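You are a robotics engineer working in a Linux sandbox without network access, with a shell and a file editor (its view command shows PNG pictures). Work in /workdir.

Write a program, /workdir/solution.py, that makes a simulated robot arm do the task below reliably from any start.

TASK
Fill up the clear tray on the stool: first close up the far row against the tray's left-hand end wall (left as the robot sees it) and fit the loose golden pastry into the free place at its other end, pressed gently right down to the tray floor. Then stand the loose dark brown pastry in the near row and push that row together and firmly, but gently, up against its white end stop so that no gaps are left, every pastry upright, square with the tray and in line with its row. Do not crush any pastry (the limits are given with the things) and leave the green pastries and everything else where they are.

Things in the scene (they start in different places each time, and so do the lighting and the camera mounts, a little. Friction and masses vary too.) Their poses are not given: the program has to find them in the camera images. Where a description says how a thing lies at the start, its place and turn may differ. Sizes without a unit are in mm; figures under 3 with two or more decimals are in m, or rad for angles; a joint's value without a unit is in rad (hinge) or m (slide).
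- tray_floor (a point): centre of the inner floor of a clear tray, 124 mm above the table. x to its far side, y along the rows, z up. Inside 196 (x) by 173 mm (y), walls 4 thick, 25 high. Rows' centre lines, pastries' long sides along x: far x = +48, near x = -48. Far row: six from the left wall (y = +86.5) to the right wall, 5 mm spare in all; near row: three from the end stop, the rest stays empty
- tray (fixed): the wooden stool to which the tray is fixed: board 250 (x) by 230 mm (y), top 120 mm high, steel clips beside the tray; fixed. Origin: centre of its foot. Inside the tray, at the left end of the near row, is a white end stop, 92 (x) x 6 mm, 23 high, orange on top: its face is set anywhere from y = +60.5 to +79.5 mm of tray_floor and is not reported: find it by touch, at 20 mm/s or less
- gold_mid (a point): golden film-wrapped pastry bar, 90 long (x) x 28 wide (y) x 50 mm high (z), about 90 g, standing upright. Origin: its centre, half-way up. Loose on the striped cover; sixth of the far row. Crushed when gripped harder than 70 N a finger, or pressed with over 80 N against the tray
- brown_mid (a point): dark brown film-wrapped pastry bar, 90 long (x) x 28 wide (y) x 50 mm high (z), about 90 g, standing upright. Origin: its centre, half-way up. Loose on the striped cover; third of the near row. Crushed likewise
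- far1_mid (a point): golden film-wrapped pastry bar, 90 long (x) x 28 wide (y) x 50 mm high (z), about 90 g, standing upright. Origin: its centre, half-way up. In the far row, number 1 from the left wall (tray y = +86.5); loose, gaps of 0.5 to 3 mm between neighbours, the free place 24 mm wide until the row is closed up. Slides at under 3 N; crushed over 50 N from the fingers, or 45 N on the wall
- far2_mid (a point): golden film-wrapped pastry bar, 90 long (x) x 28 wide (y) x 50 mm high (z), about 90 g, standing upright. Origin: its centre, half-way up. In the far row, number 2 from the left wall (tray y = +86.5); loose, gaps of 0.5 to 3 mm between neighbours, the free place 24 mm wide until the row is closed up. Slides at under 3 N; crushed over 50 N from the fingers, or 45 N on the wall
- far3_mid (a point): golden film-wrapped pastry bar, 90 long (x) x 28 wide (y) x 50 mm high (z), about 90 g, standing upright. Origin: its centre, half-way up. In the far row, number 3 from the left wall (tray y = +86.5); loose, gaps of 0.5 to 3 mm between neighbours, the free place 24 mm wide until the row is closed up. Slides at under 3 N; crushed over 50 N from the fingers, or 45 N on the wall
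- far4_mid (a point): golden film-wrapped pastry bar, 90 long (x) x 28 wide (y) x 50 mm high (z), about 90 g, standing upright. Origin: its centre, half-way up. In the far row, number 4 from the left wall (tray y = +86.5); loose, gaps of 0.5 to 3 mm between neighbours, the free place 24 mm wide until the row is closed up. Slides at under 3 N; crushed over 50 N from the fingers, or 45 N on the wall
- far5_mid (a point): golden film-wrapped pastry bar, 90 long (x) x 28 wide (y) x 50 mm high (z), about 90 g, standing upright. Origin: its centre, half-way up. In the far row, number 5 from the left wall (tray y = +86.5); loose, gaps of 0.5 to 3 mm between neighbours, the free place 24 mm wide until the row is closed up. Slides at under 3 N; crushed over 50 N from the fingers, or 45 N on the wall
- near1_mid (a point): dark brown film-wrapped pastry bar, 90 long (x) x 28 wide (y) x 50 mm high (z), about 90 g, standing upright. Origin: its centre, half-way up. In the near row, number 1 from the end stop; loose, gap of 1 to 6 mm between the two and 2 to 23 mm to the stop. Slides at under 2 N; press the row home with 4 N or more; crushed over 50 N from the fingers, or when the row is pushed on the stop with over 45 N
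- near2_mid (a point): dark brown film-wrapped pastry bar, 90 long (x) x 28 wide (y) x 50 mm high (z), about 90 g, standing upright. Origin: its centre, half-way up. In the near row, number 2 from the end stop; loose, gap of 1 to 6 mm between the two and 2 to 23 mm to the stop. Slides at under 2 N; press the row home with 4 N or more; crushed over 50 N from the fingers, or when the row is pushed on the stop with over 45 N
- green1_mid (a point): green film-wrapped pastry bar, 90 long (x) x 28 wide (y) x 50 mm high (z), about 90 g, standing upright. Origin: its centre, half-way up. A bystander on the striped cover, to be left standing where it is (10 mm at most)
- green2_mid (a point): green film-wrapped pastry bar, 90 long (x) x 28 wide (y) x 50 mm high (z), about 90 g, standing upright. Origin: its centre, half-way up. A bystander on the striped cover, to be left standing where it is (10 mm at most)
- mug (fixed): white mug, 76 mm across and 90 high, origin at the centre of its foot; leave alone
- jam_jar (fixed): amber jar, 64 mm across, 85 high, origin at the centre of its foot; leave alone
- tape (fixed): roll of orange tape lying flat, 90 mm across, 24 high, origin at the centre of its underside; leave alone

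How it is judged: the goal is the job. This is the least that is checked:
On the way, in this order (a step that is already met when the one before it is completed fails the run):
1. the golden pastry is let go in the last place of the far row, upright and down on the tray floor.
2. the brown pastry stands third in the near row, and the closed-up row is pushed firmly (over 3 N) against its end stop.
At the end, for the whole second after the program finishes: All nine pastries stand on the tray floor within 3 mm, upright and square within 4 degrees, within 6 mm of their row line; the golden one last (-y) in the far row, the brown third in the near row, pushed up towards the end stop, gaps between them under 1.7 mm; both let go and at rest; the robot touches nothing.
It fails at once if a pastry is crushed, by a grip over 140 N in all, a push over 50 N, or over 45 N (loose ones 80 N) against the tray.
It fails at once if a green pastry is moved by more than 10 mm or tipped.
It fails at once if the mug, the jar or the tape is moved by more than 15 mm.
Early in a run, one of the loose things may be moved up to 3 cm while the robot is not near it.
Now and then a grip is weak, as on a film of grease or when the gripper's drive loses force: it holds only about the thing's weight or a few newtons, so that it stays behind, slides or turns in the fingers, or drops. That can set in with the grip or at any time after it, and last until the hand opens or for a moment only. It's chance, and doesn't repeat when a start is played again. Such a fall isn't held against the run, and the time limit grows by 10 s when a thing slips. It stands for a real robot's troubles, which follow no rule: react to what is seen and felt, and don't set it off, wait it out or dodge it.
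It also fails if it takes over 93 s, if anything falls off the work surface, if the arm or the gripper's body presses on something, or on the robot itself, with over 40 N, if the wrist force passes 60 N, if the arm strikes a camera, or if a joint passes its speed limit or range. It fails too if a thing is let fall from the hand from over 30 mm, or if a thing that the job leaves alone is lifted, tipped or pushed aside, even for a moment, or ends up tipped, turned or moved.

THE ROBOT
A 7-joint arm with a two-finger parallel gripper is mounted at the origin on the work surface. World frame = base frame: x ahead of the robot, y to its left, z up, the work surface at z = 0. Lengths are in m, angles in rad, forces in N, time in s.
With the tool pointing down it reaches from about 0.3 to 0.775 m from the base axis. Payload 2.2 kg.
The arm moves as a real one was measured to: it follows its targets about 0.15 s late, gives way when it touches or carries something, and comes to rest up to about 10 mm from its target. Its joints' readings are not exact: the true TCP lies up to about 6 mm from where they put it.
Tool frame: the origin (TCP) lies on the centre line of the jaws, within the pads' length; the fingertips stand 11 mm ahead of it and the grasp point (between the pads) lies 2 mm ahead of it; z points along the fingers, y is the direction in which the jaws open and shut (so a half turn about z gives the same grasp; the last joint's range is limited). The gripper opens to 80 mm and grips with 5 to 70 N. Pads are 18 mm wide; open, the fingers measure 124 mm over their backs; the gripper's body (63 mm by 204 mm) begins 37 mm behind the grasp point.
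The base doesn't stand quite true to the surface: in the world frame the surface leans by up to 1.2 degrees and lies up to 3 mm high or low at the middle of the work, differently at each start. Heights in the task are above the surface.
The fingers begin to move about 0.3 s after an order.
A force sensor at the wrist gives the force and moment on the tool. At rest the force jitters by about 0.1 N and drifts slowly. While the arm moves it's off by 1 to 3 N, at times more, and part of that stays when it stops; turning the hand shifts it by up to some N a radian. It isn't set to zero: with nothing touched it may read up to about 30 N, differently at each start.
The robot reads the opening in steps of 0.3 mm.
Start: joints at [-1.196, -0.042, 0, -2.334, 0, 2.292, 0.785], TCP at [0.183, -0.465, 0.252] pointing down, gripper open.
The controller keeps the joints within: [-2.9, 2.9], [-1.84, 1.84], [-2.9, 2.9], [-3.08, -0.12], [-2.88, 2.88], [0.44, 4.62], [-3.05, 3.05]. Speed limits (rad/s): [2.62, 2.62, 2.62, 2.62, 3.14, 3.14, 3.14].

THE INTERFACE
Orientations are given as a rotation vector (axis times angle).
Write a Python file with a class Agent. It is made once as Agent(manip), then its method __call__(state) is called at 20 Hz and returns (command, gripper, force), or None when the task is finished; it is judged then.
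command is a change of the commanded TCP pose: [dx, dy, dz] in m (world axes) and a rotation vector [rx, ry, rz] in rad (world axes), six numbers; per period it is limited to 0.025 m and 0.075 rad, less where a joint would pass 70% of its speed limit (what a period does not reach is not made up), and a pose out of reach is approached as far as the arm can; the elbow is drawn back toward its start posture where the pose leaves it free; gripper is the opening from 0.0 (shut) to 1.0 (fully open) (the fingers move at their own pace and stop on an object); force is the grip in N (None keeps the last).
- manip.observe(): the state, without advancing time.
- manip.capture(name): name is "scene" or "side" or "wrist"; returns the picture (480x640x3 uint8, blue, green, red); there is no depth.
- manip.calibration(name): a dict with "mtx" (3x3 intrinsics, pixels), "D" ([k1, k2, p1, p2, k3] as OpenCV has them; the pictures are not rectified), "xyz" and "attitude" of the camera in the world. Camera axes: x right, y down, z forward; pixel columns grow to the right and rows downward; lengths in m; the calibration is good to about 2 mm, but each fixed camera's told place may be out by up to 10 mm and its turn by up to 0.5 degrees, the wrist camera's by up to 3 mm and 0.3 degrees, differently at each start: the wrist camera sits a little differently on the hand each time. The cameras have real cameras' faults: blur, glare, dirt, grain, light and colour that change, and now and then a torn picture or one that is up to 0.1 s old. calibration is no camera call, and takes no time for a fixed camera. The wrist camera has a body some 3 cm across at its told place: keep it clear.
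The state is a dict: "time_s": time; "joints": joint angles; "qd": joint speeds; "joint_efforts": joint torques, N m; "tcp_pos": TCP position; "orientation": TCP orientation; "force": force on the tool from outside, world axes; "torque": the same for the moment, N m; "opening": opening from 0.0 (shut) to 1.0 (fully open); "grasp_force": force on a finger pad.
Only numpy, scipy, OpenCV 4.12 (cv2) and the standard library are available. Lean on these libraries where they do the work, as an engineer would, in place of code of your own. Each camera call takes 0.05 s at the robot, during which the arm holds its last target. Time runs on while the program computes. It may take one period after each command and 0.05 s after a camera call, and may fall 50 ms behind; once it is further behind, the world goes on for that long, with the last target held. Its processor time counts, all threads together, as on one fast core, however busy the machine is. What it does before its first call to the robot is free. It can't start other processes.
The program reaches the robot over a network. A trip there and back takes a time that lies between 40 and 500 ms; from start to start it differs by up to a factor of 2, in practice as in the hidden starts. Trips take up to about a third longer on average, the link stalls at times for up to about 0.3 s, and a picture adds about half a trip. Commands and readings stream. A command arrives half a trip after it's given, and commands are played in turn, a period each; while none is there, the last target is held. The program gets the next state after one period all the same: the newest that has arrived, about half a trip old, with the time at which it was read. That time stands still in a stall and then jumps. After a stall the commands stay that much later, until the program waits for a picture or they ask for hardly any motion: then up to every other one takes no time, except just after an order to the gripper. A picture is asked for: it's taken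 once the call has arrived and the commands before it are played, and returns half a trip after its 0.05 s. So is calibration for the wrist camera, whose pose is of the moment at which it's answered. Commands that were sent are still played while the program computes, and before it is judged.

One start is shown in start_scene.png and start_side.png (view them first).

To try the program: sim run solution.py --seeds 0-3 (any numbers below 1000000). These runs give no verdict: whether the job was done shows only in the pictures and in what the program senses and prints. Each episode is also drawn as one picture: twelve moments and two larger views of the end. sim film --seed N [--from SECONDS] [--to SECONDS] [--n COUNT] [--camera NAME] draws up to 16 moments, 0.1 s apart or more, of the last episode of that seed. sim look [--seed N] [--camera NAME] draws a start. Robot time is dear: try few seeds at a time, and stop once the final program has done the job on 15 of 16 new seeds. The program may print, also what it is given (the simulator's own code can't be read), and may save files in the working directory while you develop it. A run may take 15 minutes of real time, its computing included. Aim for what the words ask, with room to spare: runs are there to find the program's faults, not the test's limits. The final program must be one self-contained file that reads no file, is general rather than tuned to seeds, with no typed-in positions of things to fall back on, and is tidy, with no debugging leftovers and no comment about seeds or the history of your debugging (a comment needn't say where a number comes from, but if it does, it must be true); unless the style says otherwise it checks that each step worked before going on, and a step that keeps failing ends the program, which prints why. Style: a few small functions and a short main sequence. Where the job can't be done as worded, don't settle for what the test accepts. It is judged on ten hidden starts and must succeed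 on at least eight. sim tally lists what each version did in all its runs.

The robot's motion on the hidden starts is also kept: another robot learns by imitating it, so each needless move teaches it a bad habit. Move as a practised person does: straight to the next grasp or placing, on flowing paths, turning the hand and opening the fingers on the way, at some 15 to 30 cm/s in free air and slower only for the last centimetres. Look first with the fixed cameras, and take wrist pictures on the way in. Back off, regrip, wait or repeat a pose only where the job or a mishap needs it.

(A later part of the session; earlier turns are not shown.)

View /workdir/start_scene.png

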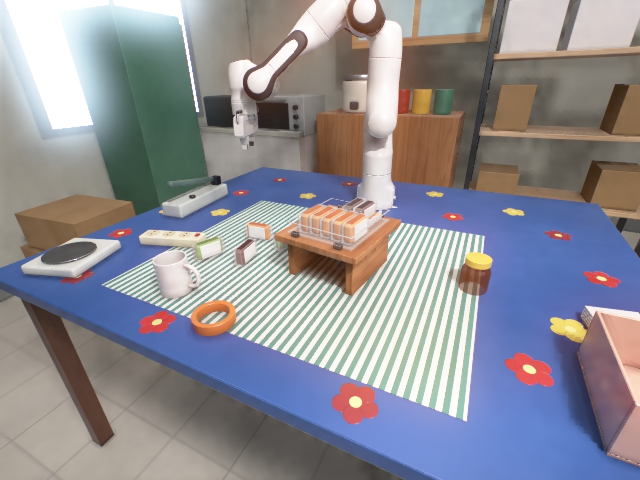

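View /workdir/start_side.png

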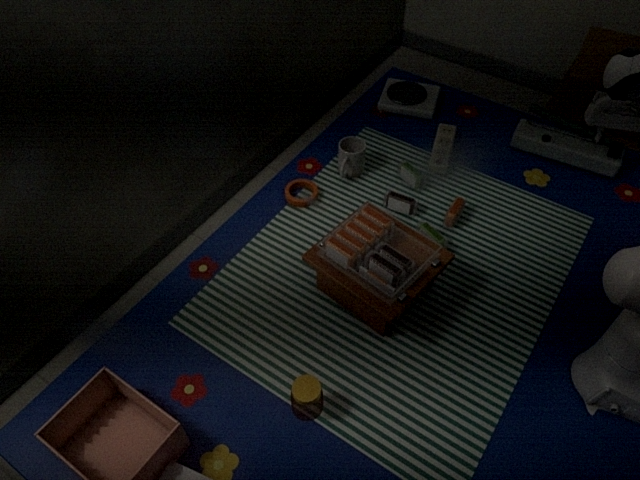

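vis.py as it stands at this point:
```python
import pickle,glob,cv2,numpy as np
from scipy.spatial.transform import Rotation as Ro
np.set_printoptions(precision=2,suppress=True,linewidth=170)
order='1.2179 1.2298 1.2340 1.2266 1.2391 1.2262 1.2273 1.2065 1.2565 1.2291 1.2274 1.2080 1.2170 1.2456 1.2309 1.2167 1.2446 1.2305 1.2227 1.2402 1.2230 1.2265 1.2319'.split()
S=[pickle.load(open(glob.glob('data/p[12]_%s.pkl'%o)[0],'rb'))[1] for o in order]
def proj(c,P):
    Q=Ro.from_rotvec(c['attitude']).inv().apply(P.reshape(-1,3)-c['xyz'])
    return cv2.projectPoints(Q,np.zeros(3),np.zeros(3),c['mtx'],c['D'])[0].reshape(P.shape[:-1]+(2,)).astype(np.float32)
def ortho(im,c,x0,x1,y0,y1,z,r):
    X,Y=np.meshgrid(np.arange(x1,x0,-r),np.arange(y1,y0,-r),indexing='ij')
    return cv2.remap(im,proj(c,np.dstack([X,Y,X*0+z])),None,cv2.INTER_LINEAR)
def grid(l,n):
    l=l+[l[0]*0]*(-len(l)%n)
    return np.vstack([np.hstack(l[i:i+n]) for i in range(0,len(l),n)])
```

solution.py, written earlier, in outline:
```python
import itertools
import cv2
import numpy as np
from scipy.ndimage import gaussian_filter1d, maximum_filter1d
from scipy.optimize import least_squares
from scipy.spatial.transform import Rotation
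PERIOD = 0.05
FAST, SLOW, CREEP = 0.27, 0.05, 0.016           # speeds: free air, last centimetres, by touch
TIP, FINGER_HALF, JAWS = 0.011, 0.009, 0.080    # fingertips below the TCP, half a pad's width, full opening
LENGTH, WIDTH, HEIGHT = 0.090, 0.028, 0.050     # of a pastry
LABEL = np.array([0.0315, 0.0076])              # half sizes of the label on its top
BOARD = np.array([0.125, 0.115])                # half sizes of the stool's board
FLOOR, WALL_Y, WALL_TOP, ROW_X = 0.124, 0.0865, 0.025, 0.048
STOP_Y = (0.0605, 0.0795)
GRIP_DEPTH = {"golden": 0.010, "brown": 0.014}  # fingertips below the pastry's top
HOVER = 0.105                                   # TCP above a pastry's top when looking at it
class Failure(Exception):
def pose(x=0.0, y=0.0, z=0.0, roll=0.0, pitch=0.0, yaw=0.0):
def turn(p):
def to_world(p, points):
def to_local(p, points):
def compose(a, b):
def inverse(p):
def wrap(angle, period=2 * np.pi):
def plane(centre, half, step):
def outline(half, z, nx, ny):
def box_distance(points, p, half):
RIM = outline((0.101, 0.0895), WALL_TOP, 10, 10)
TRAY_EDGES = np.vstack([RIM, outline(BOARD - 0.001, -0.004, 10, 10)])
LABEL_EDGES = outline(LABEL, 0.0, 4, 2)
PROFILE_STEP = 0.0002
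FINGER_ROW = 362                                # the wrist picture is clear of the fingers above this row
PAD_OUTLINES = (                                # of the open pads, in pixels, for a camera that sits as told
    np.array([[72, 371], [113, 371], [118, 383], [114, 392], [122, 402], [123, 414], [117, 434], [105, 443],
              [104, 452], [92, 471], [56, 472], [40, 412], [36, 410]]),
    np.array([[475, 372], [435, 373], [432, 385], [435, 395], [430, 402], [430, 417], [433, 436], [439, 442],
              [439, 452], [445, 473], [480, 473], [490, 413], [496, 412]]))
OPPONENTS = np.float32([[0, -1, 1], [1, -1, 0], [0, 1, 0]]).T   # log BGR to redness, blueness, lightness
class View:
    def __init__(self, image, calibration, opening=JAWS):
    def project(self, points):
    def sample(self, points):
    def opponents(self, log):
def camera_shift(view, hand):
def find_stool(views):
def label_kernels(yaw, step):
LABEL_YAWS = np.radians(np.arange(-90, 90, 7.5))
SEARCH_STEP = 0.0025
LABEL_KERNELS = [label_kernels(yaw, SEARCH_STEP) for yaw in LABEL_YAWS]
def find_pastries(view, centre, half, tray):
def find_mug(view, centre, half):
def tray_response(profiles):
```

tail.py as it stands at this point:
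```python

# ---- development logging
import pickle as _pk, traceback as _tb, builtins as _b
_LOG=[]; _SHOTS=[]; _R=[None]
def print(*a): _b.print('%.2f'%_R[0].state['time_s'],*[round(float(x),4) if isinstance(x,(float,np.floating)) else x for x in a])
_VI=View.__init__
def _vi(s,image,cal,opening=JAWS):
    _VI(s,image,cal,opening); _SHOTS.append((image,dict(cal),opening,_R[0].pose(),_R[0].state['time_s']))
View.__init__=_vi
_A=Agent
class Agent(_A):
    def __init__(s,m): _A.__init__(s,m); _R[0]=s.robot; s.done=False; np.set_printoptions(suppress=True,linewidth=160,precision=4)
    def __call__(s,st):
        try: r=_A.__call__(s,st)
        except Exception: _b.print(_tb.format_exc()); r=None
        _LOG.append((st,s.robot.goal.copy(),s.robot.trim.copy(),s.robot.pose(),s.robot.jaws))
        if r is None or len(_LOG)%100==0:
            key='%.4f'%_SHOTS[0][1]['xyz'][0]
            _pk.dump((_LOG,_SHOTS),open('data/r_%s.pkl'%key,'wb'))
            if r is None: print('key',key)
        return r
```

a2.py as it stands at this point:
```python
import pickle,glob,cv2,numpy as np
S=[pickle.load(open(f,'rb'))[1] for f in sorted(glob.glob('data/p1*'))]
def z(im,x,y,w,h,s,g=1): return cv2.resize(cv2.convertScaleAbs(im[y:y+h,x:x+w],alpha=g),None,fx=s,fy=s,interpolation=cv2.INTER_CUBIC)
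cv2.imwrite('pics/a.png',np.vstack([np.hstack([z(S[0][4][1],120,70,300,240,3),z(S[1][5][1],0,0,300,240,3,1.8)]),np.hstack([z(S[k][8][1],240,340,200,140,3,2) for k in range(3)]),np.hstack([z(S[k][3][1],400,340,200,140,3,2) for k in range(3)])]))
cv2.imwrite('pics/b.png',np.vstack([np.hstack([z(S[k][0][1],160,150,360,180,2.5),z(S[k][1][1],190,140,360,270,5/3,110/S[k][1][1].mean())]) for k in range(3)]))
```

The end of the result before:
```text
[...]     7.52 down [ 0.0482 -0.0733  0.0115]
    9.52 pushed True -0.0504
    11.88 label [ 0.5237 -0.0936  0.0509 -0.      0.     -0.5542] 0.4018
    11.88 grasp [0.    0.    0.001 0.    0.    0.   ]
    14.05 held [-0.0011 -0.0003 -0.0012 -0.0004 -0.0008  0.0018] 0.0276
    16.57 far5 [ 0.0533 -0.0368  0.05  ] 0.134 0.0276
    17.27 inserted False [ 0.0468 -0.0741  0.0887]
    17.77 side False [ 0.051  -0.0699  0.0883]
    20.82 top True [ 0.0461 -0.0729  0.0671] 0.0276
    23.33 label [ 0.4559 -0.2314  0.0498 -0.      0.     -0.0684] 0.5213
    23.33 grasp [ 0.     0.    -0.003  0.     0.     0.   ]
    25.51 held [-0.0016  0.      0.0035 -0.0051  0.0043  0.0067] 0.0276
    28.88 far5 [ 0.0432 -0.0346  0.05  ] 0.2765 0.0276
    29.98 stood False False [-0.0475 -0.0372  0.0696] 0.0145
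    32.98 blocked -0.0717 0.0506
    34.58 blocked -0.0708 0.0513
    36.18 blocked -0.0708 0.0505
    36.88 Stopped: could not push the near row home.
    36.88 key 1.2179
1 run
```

```bash
cd /workdir; cat > show.py <<'E'
import sys; from vis import *
import solution as so
def load(k): return pickle.load(open('data/r_%s.pkl'%(order[int(k)] if '.' not in k else k),'rb'))
if __name__=='__main__':
    log,sh=load(sys.argv[1])
    if len(sys.argv)==2:
        l=[]
        for s in sh[3:]:
            im=cv2.convertScaleAbs(s[0],alpha=110/s[0].mean()); cv2.putText(im,'%.1f'%s[4],(5,20),0,.7,(0,255,255),2); l.append(im)
        cv2.imwrite('pics/a.png',grid(l,3))
    else:
        for st,g,trim,p,j in log[::int(sys.argv[4]) if len(sys.argv)>4 else 2]:
            if float(sys.argv[2])<=st['time_s']<=float(sys.argv[3]): print('%.2f'%st['time_s'],(p[:3]*1e3).round(1),'err',((p-g)[:3]*1e3).round(1),np.degrees(p-g)[3:].round(1),'trim',(trim[:3]*1e3).round(1),'F',st['force'].round(1),'%.1f %.1f %.0f'%(st['opening']*80,j*1e3,st['grasp_force']))
E
python3 show.py 0; python3 show.py 0 5 21; ls -t pics | head -3
```

View /workdir/pics/a.png

```text
5.05 [573.7 213.2 284.6] err [-5.6  0.2 -0.4] [ 0.2  0.2 -0.5] trim [ 6.7 -1.2  0.6] F [  8.7  13.3 -23. ] 49.9 50.0 0
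5.15 [581.4 208.1 284.9] err [ 2.  -4.8  0.2] [ 0.6  0.1 -1.2] trim [ 6.8 -0.5  0.7] F [  8.1  12.  -23.4] 49.9 50.0 0
5.67 [582.1 209.9 285.2] err [ 1.8 -1.2  4. ] [ 0.7 -0.2 -1.1] trim [6.2 0.1 0.5] F [  9.   12.4 -22.5] 49.9 50.0 0
5.77 [582.2 209.7 285.1] err [-0.9  3.9 14.4] [ 0.7 -0.9 -1.2] trim [5.6 0.8 0.2] F [  9.   12.3 -22.5] 49.9 50.0 0
5.87 [582.3 209.1 283.8] err [-5.2 11.5 29.2] [ 0.5 -2.  -1.4] trim [5.1 1.3 0.1] F [  8.8  12.5 -21.9] 49.9 50.0 0
5.97 [582.9 205.5 278. ] err [-9.2 16.7 40.7] [ 0.  -3.3 -1.6] trim [4.9 1.4 0. ] F [  9.2  13.3 -20.5] 49.9 50.0 0
6.07 [585.9 197.6 264.5] err [-10.6  16.9  43.9] [-0.4 -4.4 -1.6] trim [ 5.   1.4 -0. ] F [  8.5  13.5 -21.2] 49.9 50.0 0
6.17 [590.6 188.2 245. ] err [-8.7 12.8 37.6] [-0.7 -4.4 -1.3] trim [ 5.   1.5 -0.1] F [  8.2  12.  -21.9] 49.9 50.0 0
6.27 [595.5 179.5 224.9] err [-4.8  5.8 26.6] [-0.9 -3.6 -1. ] trim [ 5.   1.5 -0.1] F [  7.8  11.6 -23. ] 49.9 50.0 0
6.37 [599.5 172.9 208.6] err [-0.8 -0.6 17.4] [-0.9 -2.7 -0.8] trim [ 5.   1.8 -0.1] F [  8.6  11.4 -23.5] 49.9 50.0 0
6.47 [601.8 170.3 197.9] err [ 1.4 -3.4 13.3] [-0.8 -2.  -0.5] trim [ 4.7  2.3 -0. ] F [  8.5  11.6 -23.1] 49.9 50.0 0
6.57 [602.3 171.  191.7] err [ 1.8 -3.4 13. ] [-0.6 -1.5 -0.3] trim [4.3 2.9 0. ] F [  8.3  12.2 -22.7] 49.9 50.0 0
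6.67 [601.9 171.9 187. ] err [ 1.2 -3.5 13.3] [-0.5 -1.  -0.1] trim [3.9 3.3 0. ] F [  9.4  12.4 -22.3] 49.9 50.0 0
6.77 [601.1 172.9 181.9] err [ 0.2 -3.2 13.2] [-0.4 -0.6 -0. ] trim [ 3.7  3.6 -0.1] F [  8.7  12.2 -22.4] 49.9 50.0 0
6.87 [600.4 174.4 176.5] err [-0.5 -1.9 12.8] [-0.3 -0.2  0. ] trim [ 3.8  3.8 -0.3] F [  8.8  12.6 -21.7] 49.9 50.0 0
6.97 [600.2 175.8 171.4] err [-0.8 -0.5 12.5] [-0.2  0.   0.1] trim [ 3.9  3.9 -0.4] F [  8.6  12.5 -22.2] 49.9 50.0 0
7.07 [600.1 176.5 166.3] err [-0.8  0.3 11.2] [-0.1  0.2  0.1] trim [ 4.1  3.9 -0.6] F [  8.5  12.6 -21.9] 49.9 50.0 0
7.17 [600.3 176.6 161.4] err [-0.7  0.4  8. ] [-0.   0.2  0.1] trim [ 4.2  3.8 -0.7] F [  8.8  13.1 -21.5] 49.9 50.0 0
7.27 [600.6 176.5 156.8] err [-0.4  0.2  3.8] [-0.   0.2  0.1] trim [ 4.3  3.7 -0.9] F [  8.5  12.8 -22.6] 49.9 50.0 0
7.37 [600.9 176.3 153.7] err [-0.1  0.1  0.7] [0.  0.2 0. ] trim [ 4.4  3.7 -1. ] F [  8.9  12.6 -22.5] 49.9 50.0 0
7.47 [601.1 176.3 152.6] err [ 0.1  0.1 -0.5] [0.1 0.2 0. ] trim [ 4.3  3.7 -0.9] F [  8.8  12.5 -22.5] 49.9 50.0 0
7.57 [601.2 176.4 152.5] err [-0.  -1.4 -0.6] [0.1 0.2 0. ] trim [ 4.3  3.7 -0.7] F [  8.9  12.5 -22.2] 49.9 50.0 0
7.67 [601.1 176.5 152.3] err [-0.3 -2.9 -0.7] [0.1 0.1 0. ] trim [ 4.3  3.7 -0.6] F [  8.9  12.5 -22.4] 49.9 50.0 0
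7.77 [600.9 177.2 152.1] err [-0.7 -3.8 -0.9] [0.1 0.1 0. ] trim [ 4.3  3.7 -0.4] F [  8.8  12.5 -22.2] 49.9 50.0 0
7.87 [600.5 178.7 152. ] err [-1.4 -3.9 -1. ] [0.1 0.1 0.1] trim [ 4.4  3.7 -0.1] F [  8.9  12.5 -22.1] 49.9 50.0 0
7.97 [600.3 180.5 152.2] err [-1.8 -3.6 -0.8] [0.2 0.1 0.2] trim [4.7 3.6 0.1] F [  8.7  12.5 -22.3] 49.9 50.0 0
8.07 [600.5 181.9 152.7] err [-1.9 -3.8 -0.3] [0.2 0.1 0.3] trim [5.  3.6 0.2] F [  8.6  12.6 -22.5] 49.9 50.0 0
8.17 [600.9 183.1 153.3] err [-1.7 -4.2  0.3] [0.3 0.1 0.3] trim [5.3 3.6 0.2] F [  8.4  12.2 -22.5] 49.9 50.0 0
8.27 [601.2 184.2 153.8] err [-1.6 -4.7  0.8] [0.4 0.1 0.3] trim [5.5 3.5 0. ] F [  8.6  12.  -22.8] 49.9 50.0 0
8.37 [601.4 185.3 154.1] err [-1.6 -5.1  1.1] [0.5 0.1 0.4] trim [ 5.7  3.5 -0.2] F [  8.5  11.5 -22.9] 49.9 50.0 0
8.47 [601.8 186.7 154. ] err [-1.5 -5.4  1.1] [0.5 0.1 0.4] trim [ 5.9  3.5 -0.5] F [  8.2  11.6 -22.5] 49.9 50.0 0
8.57 [602.5 188.1 154. ] err [-1.  -5.6  1.1] [0.6 0.2 0.4] trim [ 6.   3.5 -0.7] F [  8.5  11.5 -22.3] 49.9 50.0 0
8.67 [603.2 189.4 154. ] err [-0.6 -5.8  1. ] [0.6 0.2 0.5] trim [ 5.9  3.5 -1. ] F [  8.   10.9 -21.9] 49.9 50.0 1
8.77 [603.6 189.6 154. ] err [-0.3 -7.2  1.1] [0.7 0.2 0.5] trim [ 5.8  3.5 -1.2] F [  7.1   9.4 -21. ] 49.9 50.0 2
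8.87 [603.9 189.7 154. ] err [-0.3 -8.7  1.1] [0.7 0.1 0.5] trim [ 5.6  3.5 -1.5] F [  6.2   8.3 -20.2] 49.9 50.0 2
8.97 [603.9 189.8 154. ] err [ -0.5 -10.2   1.1] [0.7 0.  0.5] trim [ 5.4  3.5 -1.7] F [  6.    7.1 -19.8] 49.9 50.0 3
9.07 [603.9 189.8 154. ] err [ -0.8 -11.7   1.1] [ 0.6 -0.   0.5] trim [ 5.1  3.6 -1.9] F [  5.6   5.9 -19.6] 49.9 50.0 3
9.17 [603.9 189.9 154. ] err [ -1.  -13.2   1.1] [ 0.5 -0.2  0.5] trim [ 4.9  3.6 -2.2] F [  5.4   4.9 -19.3] 49.9 50.0 4
9.27 [604. 190. 154.] err [ -0.9 -13.1   1.1] [ 0.4 -0.3  0.4] trim [ 4.7  3.6 -2.4] F [  5.2   3.9 -18.8] 49.9 50.0 4
9.37 [604.  190.1 154. ] err [ -0.9 -13.1   1.2] [ 0.3 -0.3  0.3] trim [ 4.5  3.7 -2.7] F [  5.    3.2 -18.7] 49.9 50.0 5
9.47 [604.  190.1 154. ] err [ -0.9 -13.    1.1] [ 0.2 -0.4  0.3] trim [ 4.2  3.7 -3. ] F [  4.9   3.  -18. ] 49.9 50.0 5
9.57 [604.  190.1 153.9] err [ -0.9 -12.4   1. ] [ 0.1 -0.3  0.1] trim [ 4.5  6.8 -3.2] F [  5.4   3.1 -18.4] 49.9 40.0 5
9.67 [603.9 190.2 153.9] err [-0.4 -9.3  0.5] [ 0.1 -0.3  0. ] trim [ 4.7  9.9 -3.5] F [  5.3   2.2 -17.9] 49.9 40.0 5
9.77 [603.9 190.3 153.8] err [ 0.4 -3.3 -1. ] [ 0.  -0.3  0. ] trim [ 4.9 12.7 -3.7] F [  5.2   1.1 -17.9] 49.9 40.0 6
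9.87 [603.9 190.2 153.8] err [ 1.3  2.2 -7.4] [ 0.  -0.3 -0. ] trim [ 5.1 14.  -3.8] F [  5.3   2.  -19.1] 49.9 40.0 5
9.97 [602.5 190.3 153.2] err [  0.3   4.6 -22.2] [-0.4 -0.4 -0.2] trim [ 5.3 14.  -3.7] F [  2.5   3.3 -16.7] 43.4 40.0 5
10.07 [602.9 190.  153.6] err [  1.6   6.9 -39.7] [-0.5 -0.2 -1. ] trim [ 5.4 14.  -3.5] F [  5.8   6.2 -24.1] 40.4 40.0 3
10.17 [604.6 189.6 156.9] err [  6.5  17.5 -49. ] [-0.5  0.1 -3.7] trim [ 5.1 13.6 -3.4] F [  2.5   6.8 -26.7] 40.1 40.0 4
10.27 [605.5 189.2 168.1] err [ 13.7  38.3 -42. ] [-0.6  0.4 -8.3] trim [ 4.7 13.3 -3.2] F [  4.1   8.3 -26.2] 40.1 40.0 2
10.37 [608.3 186.8 188. ] err [ 24.   61.6 -22.4] [  0.2   1.1 -13. ] trim [ 4.2 13.2 -3. ] F [  9.4  12.7 -22.8] 40.1 40.0 0
10.47 [607.3 174.5 203.9] err [30.7 75.1 -5.6] [  0.5   1.3 -15.8] trim [ 3.9 13.2 -2.8] F [  9.8  15.6 -20.3] 40.1 40.0 0
10.57 [601.7 148.6 207.4] err [32.5 74.3  1.7] [  0.1   1.2 -17.1] trim [ 3.7 13.1 -2.6] F [  8.5  13.1 -21. ] 40.1 40.0 0
10.67 [593.9 117.7 203.4] err [31.8 67.4  6.4] [ -0.4   1.1 -17.4] trim [ 3.5 13.1 -2.4] F [  9.1  11.6 -20.7] 40.1 40.0 0
10.77 [584.9  89.8 198.2] err [29.7 62.6 12.8] [ -1.    1.4 -17.2] trim [ 3.3 13.1 -2.2] F [  6.8  11.7 -21.6] 40.1 40.0 0
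10.87 [574.8  66.2 192.2] err [26.6 62.8 16.5] [ -1.7   1.9 -17.2] trim [ 3.2 13.1 -2.1] F [  6.3  12.1 -22.1] 40.1 40.0 0
10.97 [564.7  44.6 183.4] err [23.8 66.1 13.6] [ -2.2   2.6 -17.5] trim [ 3.  13.1 -2.1] F [  7.1  13.9 -22.3] 40.1 40.0 0
11.07 [556.4  22.5 172.3] err [23.1 69.6  6.6] [ -2.1   3.3 -18.1] trim [ 2.9 13.1 -2. ] F [  7.3  13.8 -23.3] 40.1 40.0 0
11.17 [549.1  -1.8 162.7] err [23.4 70.9  0.9] [ -1.8   3.7 -18.5] trim [ 2.9 13.  -1.9] F [  4.6  14.6 -23.4] 40.1 40.0 0
11.27 [542.2 -27.9 157. ] err [23.5 68.6 -1.1] [ -1.4   3.7 -18.3] trim [ 2.8 13.  -1.7] F [  5.4  13.5 -22.1] 40.1 40.0 0
11.37 [534.8 -54.2 154.3] err [20.7 57.8 -1.5] [ -0.9   3.6 -16.1] trim [ 2.7 13.  -1.4] F [  5.2  12.8 -22.7] 40.1 40.0 0
11.47 [526.8 -79.3 152.2] err [14.2 37.9 -2.8] [ -0.5   3.2 -11.8] trim [ 2.6 13.  -1.2] F [  4.8  12.2 -23.9] 40.1 40.0 0
11.57 [519.9 -98.8 150.2] err [ 7.4 18.7 -4.8] [-0.2  2.8 -7.3] trim [ 2.3 12.9 -0.6] F [  3.5  11.8 -22.6] 40.1 40.0 0
11.67 [ 516.4 -107.7  149. ] err [ 3.9  9.8 -6. ] [ 0.1  2.4 -4.4] trim [ 1.6 12.2  0.5] F [  3.8  11.2 -22.3] 40.1 40.0 0
11.77 [ 516.5 -106.5  150.3] err [ 3.9 10.9 -4.5] [ 0.3  1.6 -2. ] trim [ 0.7 10.   1.8] F [  4.2  12.7 -22.4] 40.1 40.0 0
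12.05 [ 515.6 -106.6  152.2] err [2.1 8.9 0.8] [ 0.3  1.1 -1.2] trim [-0.   7.4  2.5] F [  4.1  13.3 -22.7] 40.1 40.0 0
12.15 [ 515.3 -106.6  152.5] err [-0.8  3.1 11.5] [ 0.3  1.  -0.5] trim [-0.7  4.9  3. ] F [  4.4  13.  -22.4] 40.1 40.0 0
12.25 [ 515.  -106.7  151.8] err [-4.9 -5.1 26.5] [0.3 0.7 0.3] trim [-1.1  3.2  3.1] F [  4.4  13.3 -22.1] 40.1 40.0 0
12.35 [ 513.2 -106.4  148.6] err [ -9.4 -10.6  39.6] [0.2 0.4 0.9] trim [-1.   2.8  3. ] F [  4.4  12.9 -21.7] 40.1 40.0 0
12.45 [ 512.  -102.7  139.8] err [-11.6  -9.   45.9] [0.3 0.2 1.5] trim [-0.5  2.8  2.9] F [  2.7  12.6 -20.7] 40.1 40.0 0
12.55 [512.9 -95.8 124.4] err [-10.8  -2.1  43. ] [0.2 0.1 1.6] trim [0.4 2.7 2.8] F [  4.1  14.1 -21.4] 40.1 40.0 0
12.65 [513.6 -90.  106. ] err [-10.    3.7  33. ] [0.2 0.  1.6] trim [1.8 2.3 2.7] F [  4.2  14.  -22.5] 40.1 40.0 0
12.75 [514.1 -88.3  89.6] err [-9.6  5.3 22.2] [0.1 0.  1.4] trim [3.5 1.4 2.6] F [  3.   13.2 -22.8] 40.1 40.0 0
12.85 [516.  -89.   78.5] err [-7.7  4.7 16. ] [ 0.2 -0.1  1.2] trim [5.1 0.5 2.4] F [  3.5  13.1 -23.1] 40.1 40.0 0
12.95 [518.8 -90.1  72.4] err [-4.9  3.6 14.8] [ 0.2 -0.2  0.9] trim [ 6.4 -0.4  2.2] F [  4.1  12.7 -22.6] 40.1 40.0 0
13.05 [521.1 -91.3  68.8] err [-2.6  2.3 14.9] [ 0.2 -0.2  0.7] trim [ 7.1 -1.   1.7] F [  4.3  12.8 -22.3] 40.1 40.0 0
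13.15 [522.5 -92.3  65.2] err [-1.2  1.3 13. ] [ 0.2 -0.2  0.5] trim [ 7.4 -1.3  1.1] F [  4.6  12.8 -22.4] 40.1 40.0 0
13.25 [523.2 -93.1  60.8] err [-0.5  0.5  8.9] [ 0.1 -0.1  0.2] trim [ 7.6 -1.5  0.3] F [  4.2  13.2 -22.6] 40.1 40.0 0
13.35 [523.9 -93.6  56.9] err [0.2 0.  5. ] [ 0.1 -0.1  0.1] trim [ 7.6 -1.5 -0.7] F [  4.5  13.  -22.5] 40.1 40.0 0
13.45 [524.6 -94.   54.7] err [ 0.9 -0.3  2.7] [ 0.1 -0.  -0. ] trim [ 7.4 -1.5 -1.5] F [  4.1  13.4 -22.3] 40.1 40.0 0
13.55 [525.  -94.1  53.8] err [ 1.4 -0.5  1.9] [ 0.  -0.  -0.1] trim [ 7.1 -1.4 -1.9] F [  4.2  13.3 -22.5] 40.1 0.0 0
13.65 [525.1 -94.1  53.5] err [ 1.4 -0.5  1.6] [ 0.   0.  -0.1] trim [ 6.7 -1.2 -2.3] F [  4.1  13.2 -22.5] 40.1 0.0 0
13.75 [525.  -94.1  53.2] err [ 1.3 -0.5  1.3] [ 0.   0.  -0.1] trim [ 6.4 -1.1 -2.7] F [  4.1  13.2 -22.4] 40.1 0.0 0
13.85 [524.8 -94.1  52.8] err [ 1.2 -0.5  0.9] [ 0.   0.1 -0.1] trim [ 6.1 -1.  -2.9] F [  4.1  13.1 -22.4] 39.8 0.0 0
13.95 [524.7 -94.   52.4] err [ 1.1 -0.4  0.5] [ 0.   0.1 -0.1] trim [ 5.9 -0.9 -3. ] F [  3.9  13.2 -22.4] 33.0 0.0 0
14.05 [524.8 -94.   52.2] err [ 1.1 -0.4  0. ] [ 0.   0.  -0.1] trim [ 5.6 -0.8 -3.1] F [  3.7  13.3 -22.1] 27.6 0.0 30
14.15 [524.8 -94.   52.2] err [ 1.1 -0.3 -3.6] [ 0.   0.  -0.1] trim [ 5.4 -0.7 -3.1] F [  4.   13.2 -21.9] 27.6 0.0 30
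14.25 [524.8 -94.   52.2] err [  1.1  -0.4 -14.6] [ 0.   0.  -0.1] trim [ 5.1 -0.7 -3.2] F [  4.   13.1 -21.8] 27.6 0.0 30
14.35 [524.9 -93.9  52.2] err [  1.2  -0.3 -31.2] [ 0.   0.  -0.1] trim [ 4.8 -0.6 -3.1] F [  4.   13.1 -23.2] 27.6 0.0 30
14.45 [526.8 -94.1  54.1] err [  3.1  -0.4 -47.3] [ 0.1 -0.2 -0.1] trim [ 4.4 -0.5 -2.9] F [  3.8  13.3 -24.8] 27.6 0.0 30
14.55 [531.7 -94.8  63.4] err [  8.   -1.1 -56. ] [ 0.5 -1.1 -0. ] trim [ 3.5 -0.4 -2.8] F [  4.8  13.1 -24.8] 27.6 0.0 30
14.65 [536.3 -95.5  80.7] err [ 12.5  -2.2 -56.7] [ 0.7 -1.8 -0.1] trim [ 1.9 -0.2 -2.6] F [  4.   12.6 -23.7] 27.6 0.0 30
14.75 [538.2 -95.9 101.9] err [ 13.2  -7.  -52.6] [ 0.7 -1.9 -0.4] trim [ 0.   0.1 -2.6] F [  4.6  12.7 -23.1] 27.6 0.0 30
14.85 [537.3 -95.7 122.9] err [  8.4 -20.3 -47. ] [ 0.6 -1.7 -1.6] trim [-1.8  0.4 -2.5] F [  3.9  13.  -23.7] 27.6 0.0 30
14.95 [535.2 -93.5 141.8] err [  0.3 -38.7 -42.2] [ 0.5 -1.4 -3.1] trim [-3.1  0.5 -2.4] F [  3.6  11.6 -23.2] 27.6 0.0 30
15.05 [534.5 -84.5 158.5] err [ -6.8 -52.  -39.3] [ 0.4 -1.1 -4.2] trim [-3.6  0.6 -2.3] F [  3.4  10.6 -22.3] 27.6 0.0 30
15.15 [535.7 -64.4 172.8] err [-11.9 -54.3 -38.8] [ 0.5 -0.9 -4.6] trim [-3.7  0.6 -2.3] F [  2.8  12.8 -23.2] 27.6 0.0 30
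15.25 [539.5 -38.  186.5] err [-14.6 -50.2 -38.8] [ 0.6 -0.8 -4.6] trim [-3.7  0.6 -2.2] F [  4.   13.7 -23.6] 27.6 0.0 30
15.35 [544.8 -12.5 200.4] err [-15.7 -47.1 -38.6] [ 0.7 -0.7 -4.6] trim [-3.7  0.6 -2.2] F [  4.2  12.7 -24.1] 27.6 0.0 30
15.45 [550.7   9.8 214.4] err [-16.4 -47.7 -36.4] [ 0.7 -0.7 -4.7] trim [-3.6  0.6 -2.1] F [  4.3  13.5 -22.5] 27.6 0.0 30
15.55 [556.6  31.  228.3] err [-17.4 -50.8 -29.7] [ 0.7 -0.7 -4.9] trim [-3.6  0.6 -2.1] F [  3.4  11.5 -23.6] 27.6 0.0 30
15.65 [562.2  53.1 241.6] err [-19.2 -54.2 -18.6] [ 0.8 -0.7 -5.1] trim [-3.5  0.6 -2. ] F [  4.7  10.9 -23.4] 27.6 0.0 30
15.75 [566.1  76.5 253.7] err [-22.8 -56.7  -6.6] [ 0.7 -0.7 -5.3] trim [-3.4  0.6 -1.9] F [  4.7  11.8 -22.6] 27.6 0.0 30
15.85 [569.4 101.2 261.5] err [-26.3 -56.1   2.1] [ 0.7 -0.8 -5.3] trim [-3.2  0.6 -2. ] F [  3.5  12.4 -22.5] 27.6 0.0 30
15.95 [574.3 126.8 263.1] err [-26.  -46.4   7.2] [ 0.6 -0.8 -4.4] trim [-3.   0.6 -2.2] F [  3.   12.8 -22.9] 27.6 0.0 30
16.05 [580.8 151.5 260.6] err [-21.  -27.    8.2] [ 0.6 -0.7 -2.7] trim [-2.6  0.6 -2.3] F [  3.3  12.  -22.8] 27.6 0.0 30
16.15 [587.3 171.  255.7] err [-14.6  -7.9   4.4] [ 0.4 -0.6 -1. ] trim [-1.8  0.6 -2.3] F [  3.8  13.8 -23.6] 27.6 0.0 30
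16.25 [592.3 180.6 249.5] err [-9.6  1.8 -1.8] [ 0.2 -0.2 -0.1] trim [ 0.   0.4 -1.9] F [  3.4  13.  -23.6] 27.6 0.0 30
16.35 [595.8 181.5 245.5] err [-6.1  2.6 -5.9] [0.  0.1 0. ] trim [ 1.6 -0.2 -0.7] F [  3.   12.2 -23.9] 27.6 0.0 30
16.45 [600.8 177.1 248.7] err [-1.1 -1.8 -2.6] [-0.2  0.1 -0.5] trim [ 2.3 -0.1  0.4] F [  2.6  11.7 -23.6] 27.6 0.0 30
16.67 [601.7 177.1 250.5] err [-0.2 -1.8  0.7] [-0.2  0.1 -0.5] trim [2.4 0.3 0.7] F [  3.   12.2 -22.9] 27.6 0.0 30
16.77 [601.5 177.6 250.7] err [-0.4 -1.2  5.1] [-0.3  0.1 -0.4] trim [2.5 0.6 0.8] F [  2.6  12.1 -23.3] 27.6 0.0 30
16.87 [601.3 178.  250.3] err [-0.6 -0.8 11.2] [-0.4  0.1 -0.4] trim [2.6 0.9 0.8] F [  3.   12.1 -23. ] 27.6 0.0 30
16.97 [601.  178.1 248.1] err [-1.  -0.7 16. ] [-0.5  0.3 -0.4] trim [2.8 1.  0.7] F [  2.6  11.7 -22.7] 27.6 0.0 30
17.07 [600.4 177.8 243.1] err [-1.7 -1.1 17.4] [-0.7  0.7 -0.4] trim [3.1 1.2 0.5] F [  3.   11.5 -22.7] 27.6 0.0 30
17.17 [599.4 177.4 236. ] err [-2.8 -2.2 15.3] [-1.   1.3 -0.4] trim [3.6 1.5 0.4] F [  2.7  12.2 -22.6] 27.6 0.0 30
17.27 [599.8 177.4 229.8] err [-2.5 -3.1 11.2] [-1.1  1.5 -0.4] trim [4.1 1.6 0.2] F [-1.3 11.2 -7.7] 27.6 0.0 30
17.37 [601.3 178.1 229.8] err [-1.2 -3.5 11.3] [-1.   1.1 -0.4] trim [ 4.3  1.6 -0.4] F [  1.3  11.3 -15.7] 27.6 0.0 30
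17.47 [602.3 179.  229.6] err [-0.4 -3.5 11.1] [-0.9  0.7 -0.3] trim [ 4.3  1.6 -2.4] F [  1.   11.  -14.4] 27.6 0.0 30
17.57 [603.1 179.9 229.5] err [ 0.3 -3.7 10.9] [-0.8  0.4 -0.2] trim [ 4.2  1.6 -5. ] F [  0.3  11.3 -13.1] 27.6 0.0 30
17.67 [603.7 180.4 229.4] err [ 0.8 -4.1 10.9] [-0.7  0.1 -0.1] trim [ 3.9  1.6 -7.6] F [-0.5 10.5 -9.8] 27.6 0.0 30
17.77 [604.2 181.  229.3] err [ 1.6 -1.1 10.8] [-0.7 -0.1  0.1] trim [  3.5   1.9 -10.2] F [-1.  10.  -7.1] 27.6 34.0 30
17.87 [604.6 181.3 229.3] err [ 2.  -0.7 10.7] [-0.6 -0.2  0.2] trim [  3.1   2.6 -12.8] F [-1.2  9.6 -4.2] 27.6 34.0 30
17.97 [604.9 181.5 229.1] err [ 2.4 -0.6 10.5] [-0.6 -0.4  0.2] trim [  2.6   3.2 -14. ] F [-2.4 10.6 -0.3] 27.6 34.0 30
18.07 [605.1 181.5 229. ] err [ 2.6 -0.6 10.4] [-0.4 -0.4  0.3] trim [  2.    3.3 -14. ] F [-3.  10.   2.4] 27.6 34.0 30
18.17 [604.  181.1 225.2] err [ 1.4 -0.9  6.6] [-0.4 -0.3  0.3] trim [  1.5   3.5 -14. ] F [  3.3  11.7 -20.6] 30.3 34.0 0
18.27 [600.4 180.7 209.4] err [-2.  -1.1 -9.4] [-0.4  0.3  0.3] trim [  1.9   3.8 -12.8] F [  2.3  11.6 -24.2] 33.6 0.0 0
18.37 [600.3 181.3 200.7] err [ -1.6   0.5 -19. ] [-0.4  0.4  0.2] trim [ 2.5  4.  -8.8] F [  2.9  11.9 -23.4] 33.9 0.0 0
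18.47 [601.4 181.7 200.9] err [  0.1   2.2 -19.9] [-0.2  0.2  0.2] trim [ 2.8  4.1 -4.5] F [  2.7  12.  -23. ] 33.9 0.0 0
18.57 [603.6 182.  204.2] err [  2.6   3.1 -17.1] [ 0.1 -0.1  0.1] trim [ 2.6  3.9 -0.9] F [  2.6  12.5 -22.5] 33.9 0.0 0
18.67 [605.5 181.5 209.1] err [  4.6   2.6 -12.3] [ 0.3 -0.5  0. ] trim [1.8 3.6 2. ] F [  2.7  11.8 -23.7] 27.6 0.0 30
18.77 [606.7 180.7 214.1] err [ 5.8  1.8 -7.2] [ 0.5 -0.9 -0. ] trim [0.5 3.2 3.9] F [  2.8  11.7 -22.8] 27.6 0.0 30
18.87 [607.5 180.6 217.9] err [ 6.5  1.7 -3.4] [ 0.7 -1.2 -0.1] trim [-1.   2.8  4.9] F [  2.8  12.4 -23.3] 27.6 0.0 30
18.97 [607.5 180.9 220. ] err [ 6.5  2.  -1.3] [ 0.7 -1.3 -0. ] trim [-2.6  2.3  5.3] F [  2.9  12.1 -23.4] 27.6 0.0 30
19.07 [606.5 180.9 220.8] err [5.6 2.  1. ] [ 0.6 -1.1 -0. ] trim [-4.   1.8  5.3] F [  2.6  12.  -23.4] 27.6 0.0 30
19.17 [605.2 180.5 221. ] err [4.3 1.7 2.9] [ 0.4 -0.8 -0. ] trim [-5.1  1.4  5.3] F [  2.9  12.  -23.1] 27.6 0.0 30
19.27 [603.9 180.  220.4] err [2.9 1.1 3.9] [ 0.2 -0.5 -0. ] trim [-5.9  1.1  5.3] F [  2.5  12.1 -23.2] 27.6 0.0 30
19.37 [602.4 179.4 218.9] err [1.4 0.6 4. ] [ 0.1 -0.3 -0. ] trim [-6.3  0.9  5.3] F [  2.8  11.9 -23.6] 27.6 0.0 30
19.47 [601.1 178.9 217.3] err [0.1 0.  4. ] [-0.  -0.1 -0. ] trim [-6.4  0.9  5.3] F [  2.6  12.  -23.3] 27.6 0.0 30
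19.57 [600.  178.5 216. ] err [-1.  -0.4  4.3] [-0.1  0.1 -0. ] trim [-6.3  1.   5.3] F [  3.1  12.  -23.2] 27.6 0.0 30
19.67 [599.1 178.1 214.9] err [-1.9 -0.7  4.8] [-0.1  0.2 -0. ] trim [-5.9  1.1  5.3] F [  2.8  12.3 -23.4] 27.6 0.0 30
19.77 [598.4 177.9 214. ] err [-2.7 -0.9  5.4] [-0.2  0.3  0. ] trim [-5.3  1.3  5.3] F [  3.  12. -23.] 27.6 0.0 30
19.87 [597.7 177.7 213.2] err [-3.4 -1.1  6.2] [-0.2  0.4  0. ] trim [-4.5  1.6  5.3] F [  2.7  11.7 -23.3] 27.6 0.0 30
19.97 [597.  177.5 212.4] err [-4.  -1.2  7.1] [-0.3  0.5  0. ] trim [-3.6  1.9  5.3] F [  3.   11.8 -23. ] 27.6 0.0 30
20.07 [596.5 177.3 211.7] err [-4.5 -1.5  8. ] [-0.3  0.6 -0. ] trim [-2.6  2.2  5.3] F [  3.1  12.1 -23.3] 27.6 0.0 30
20.17 [596.  177.2 211.2] err [-5.  -1.6  9. ] [-0.3  0.7 -0. ] trim [-1.4  2.6  5.3] F [  3.  12. -23.] 27.6 0.0 30
20.27 [595.7 177.1 210.5] err [-5.3 -1.6 10. ] [-0.4  0.7 -0. ] trim [-0.2  3.   5.3] F [  3.  12. -23.] 27.6 0.0 30
20.37 [595.5 177.  209.2] err [-5.6 -1.7 10.3] [-0.4  0.8 -0. ] trim [1.1 3.4 5.3] F [  2.7  11.7 -22.9] 27.6 0.0 30
20.47 [596.1 177.1 208.8] err [-5.  -1.6 11.5] [-0.4  0.7 -0. ] trim [2.4 3.8 5.4] F [  2.5  11.8 -21.9] 27.6 0.0 30
20.57 [596.9 177.4 208.6] err [-4.2 -1.3 12.8] [-0.3  0.5 -0. ] trim [3.4 4.2 5.4] F [  2.2  11.9 -20. ] 27.6 0.0 30
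20.67 [597.9 177.9 208.3] err [-3.2 -0.8 12.6] [-0.1  0.3  0. ] trim [4.2 4.4 5.4] F [  1.9  11.8 -18.8] 27.6 0.0 30
20.77 [598.8 178.3 208.2] err [-2.3 -0.4 12.4] [-0.   0.1  0. ] trim [4.8 4.6 5.4] F [  1.3  11.9 -17.6] 27.6 0.0 30
20.87 [599.3 178.5 208.2] err [-1.8 -0.2 11.8] [ 0.1 -0.1  0. ] trim [5.2 4.6 2.4] F [  1.5  11.8 -17.5] 27.6 40.0 30
20.97 [599.5 178.6 208.1] err [-1.4  0.3  8.5] [ 0.1 -0.1  0. ] trim [ 5.6  4.7 -0.6] F [  1.3  11.7 -16.7] 27.6 40.0 30
a.png
film_33_0.png
b.png
```

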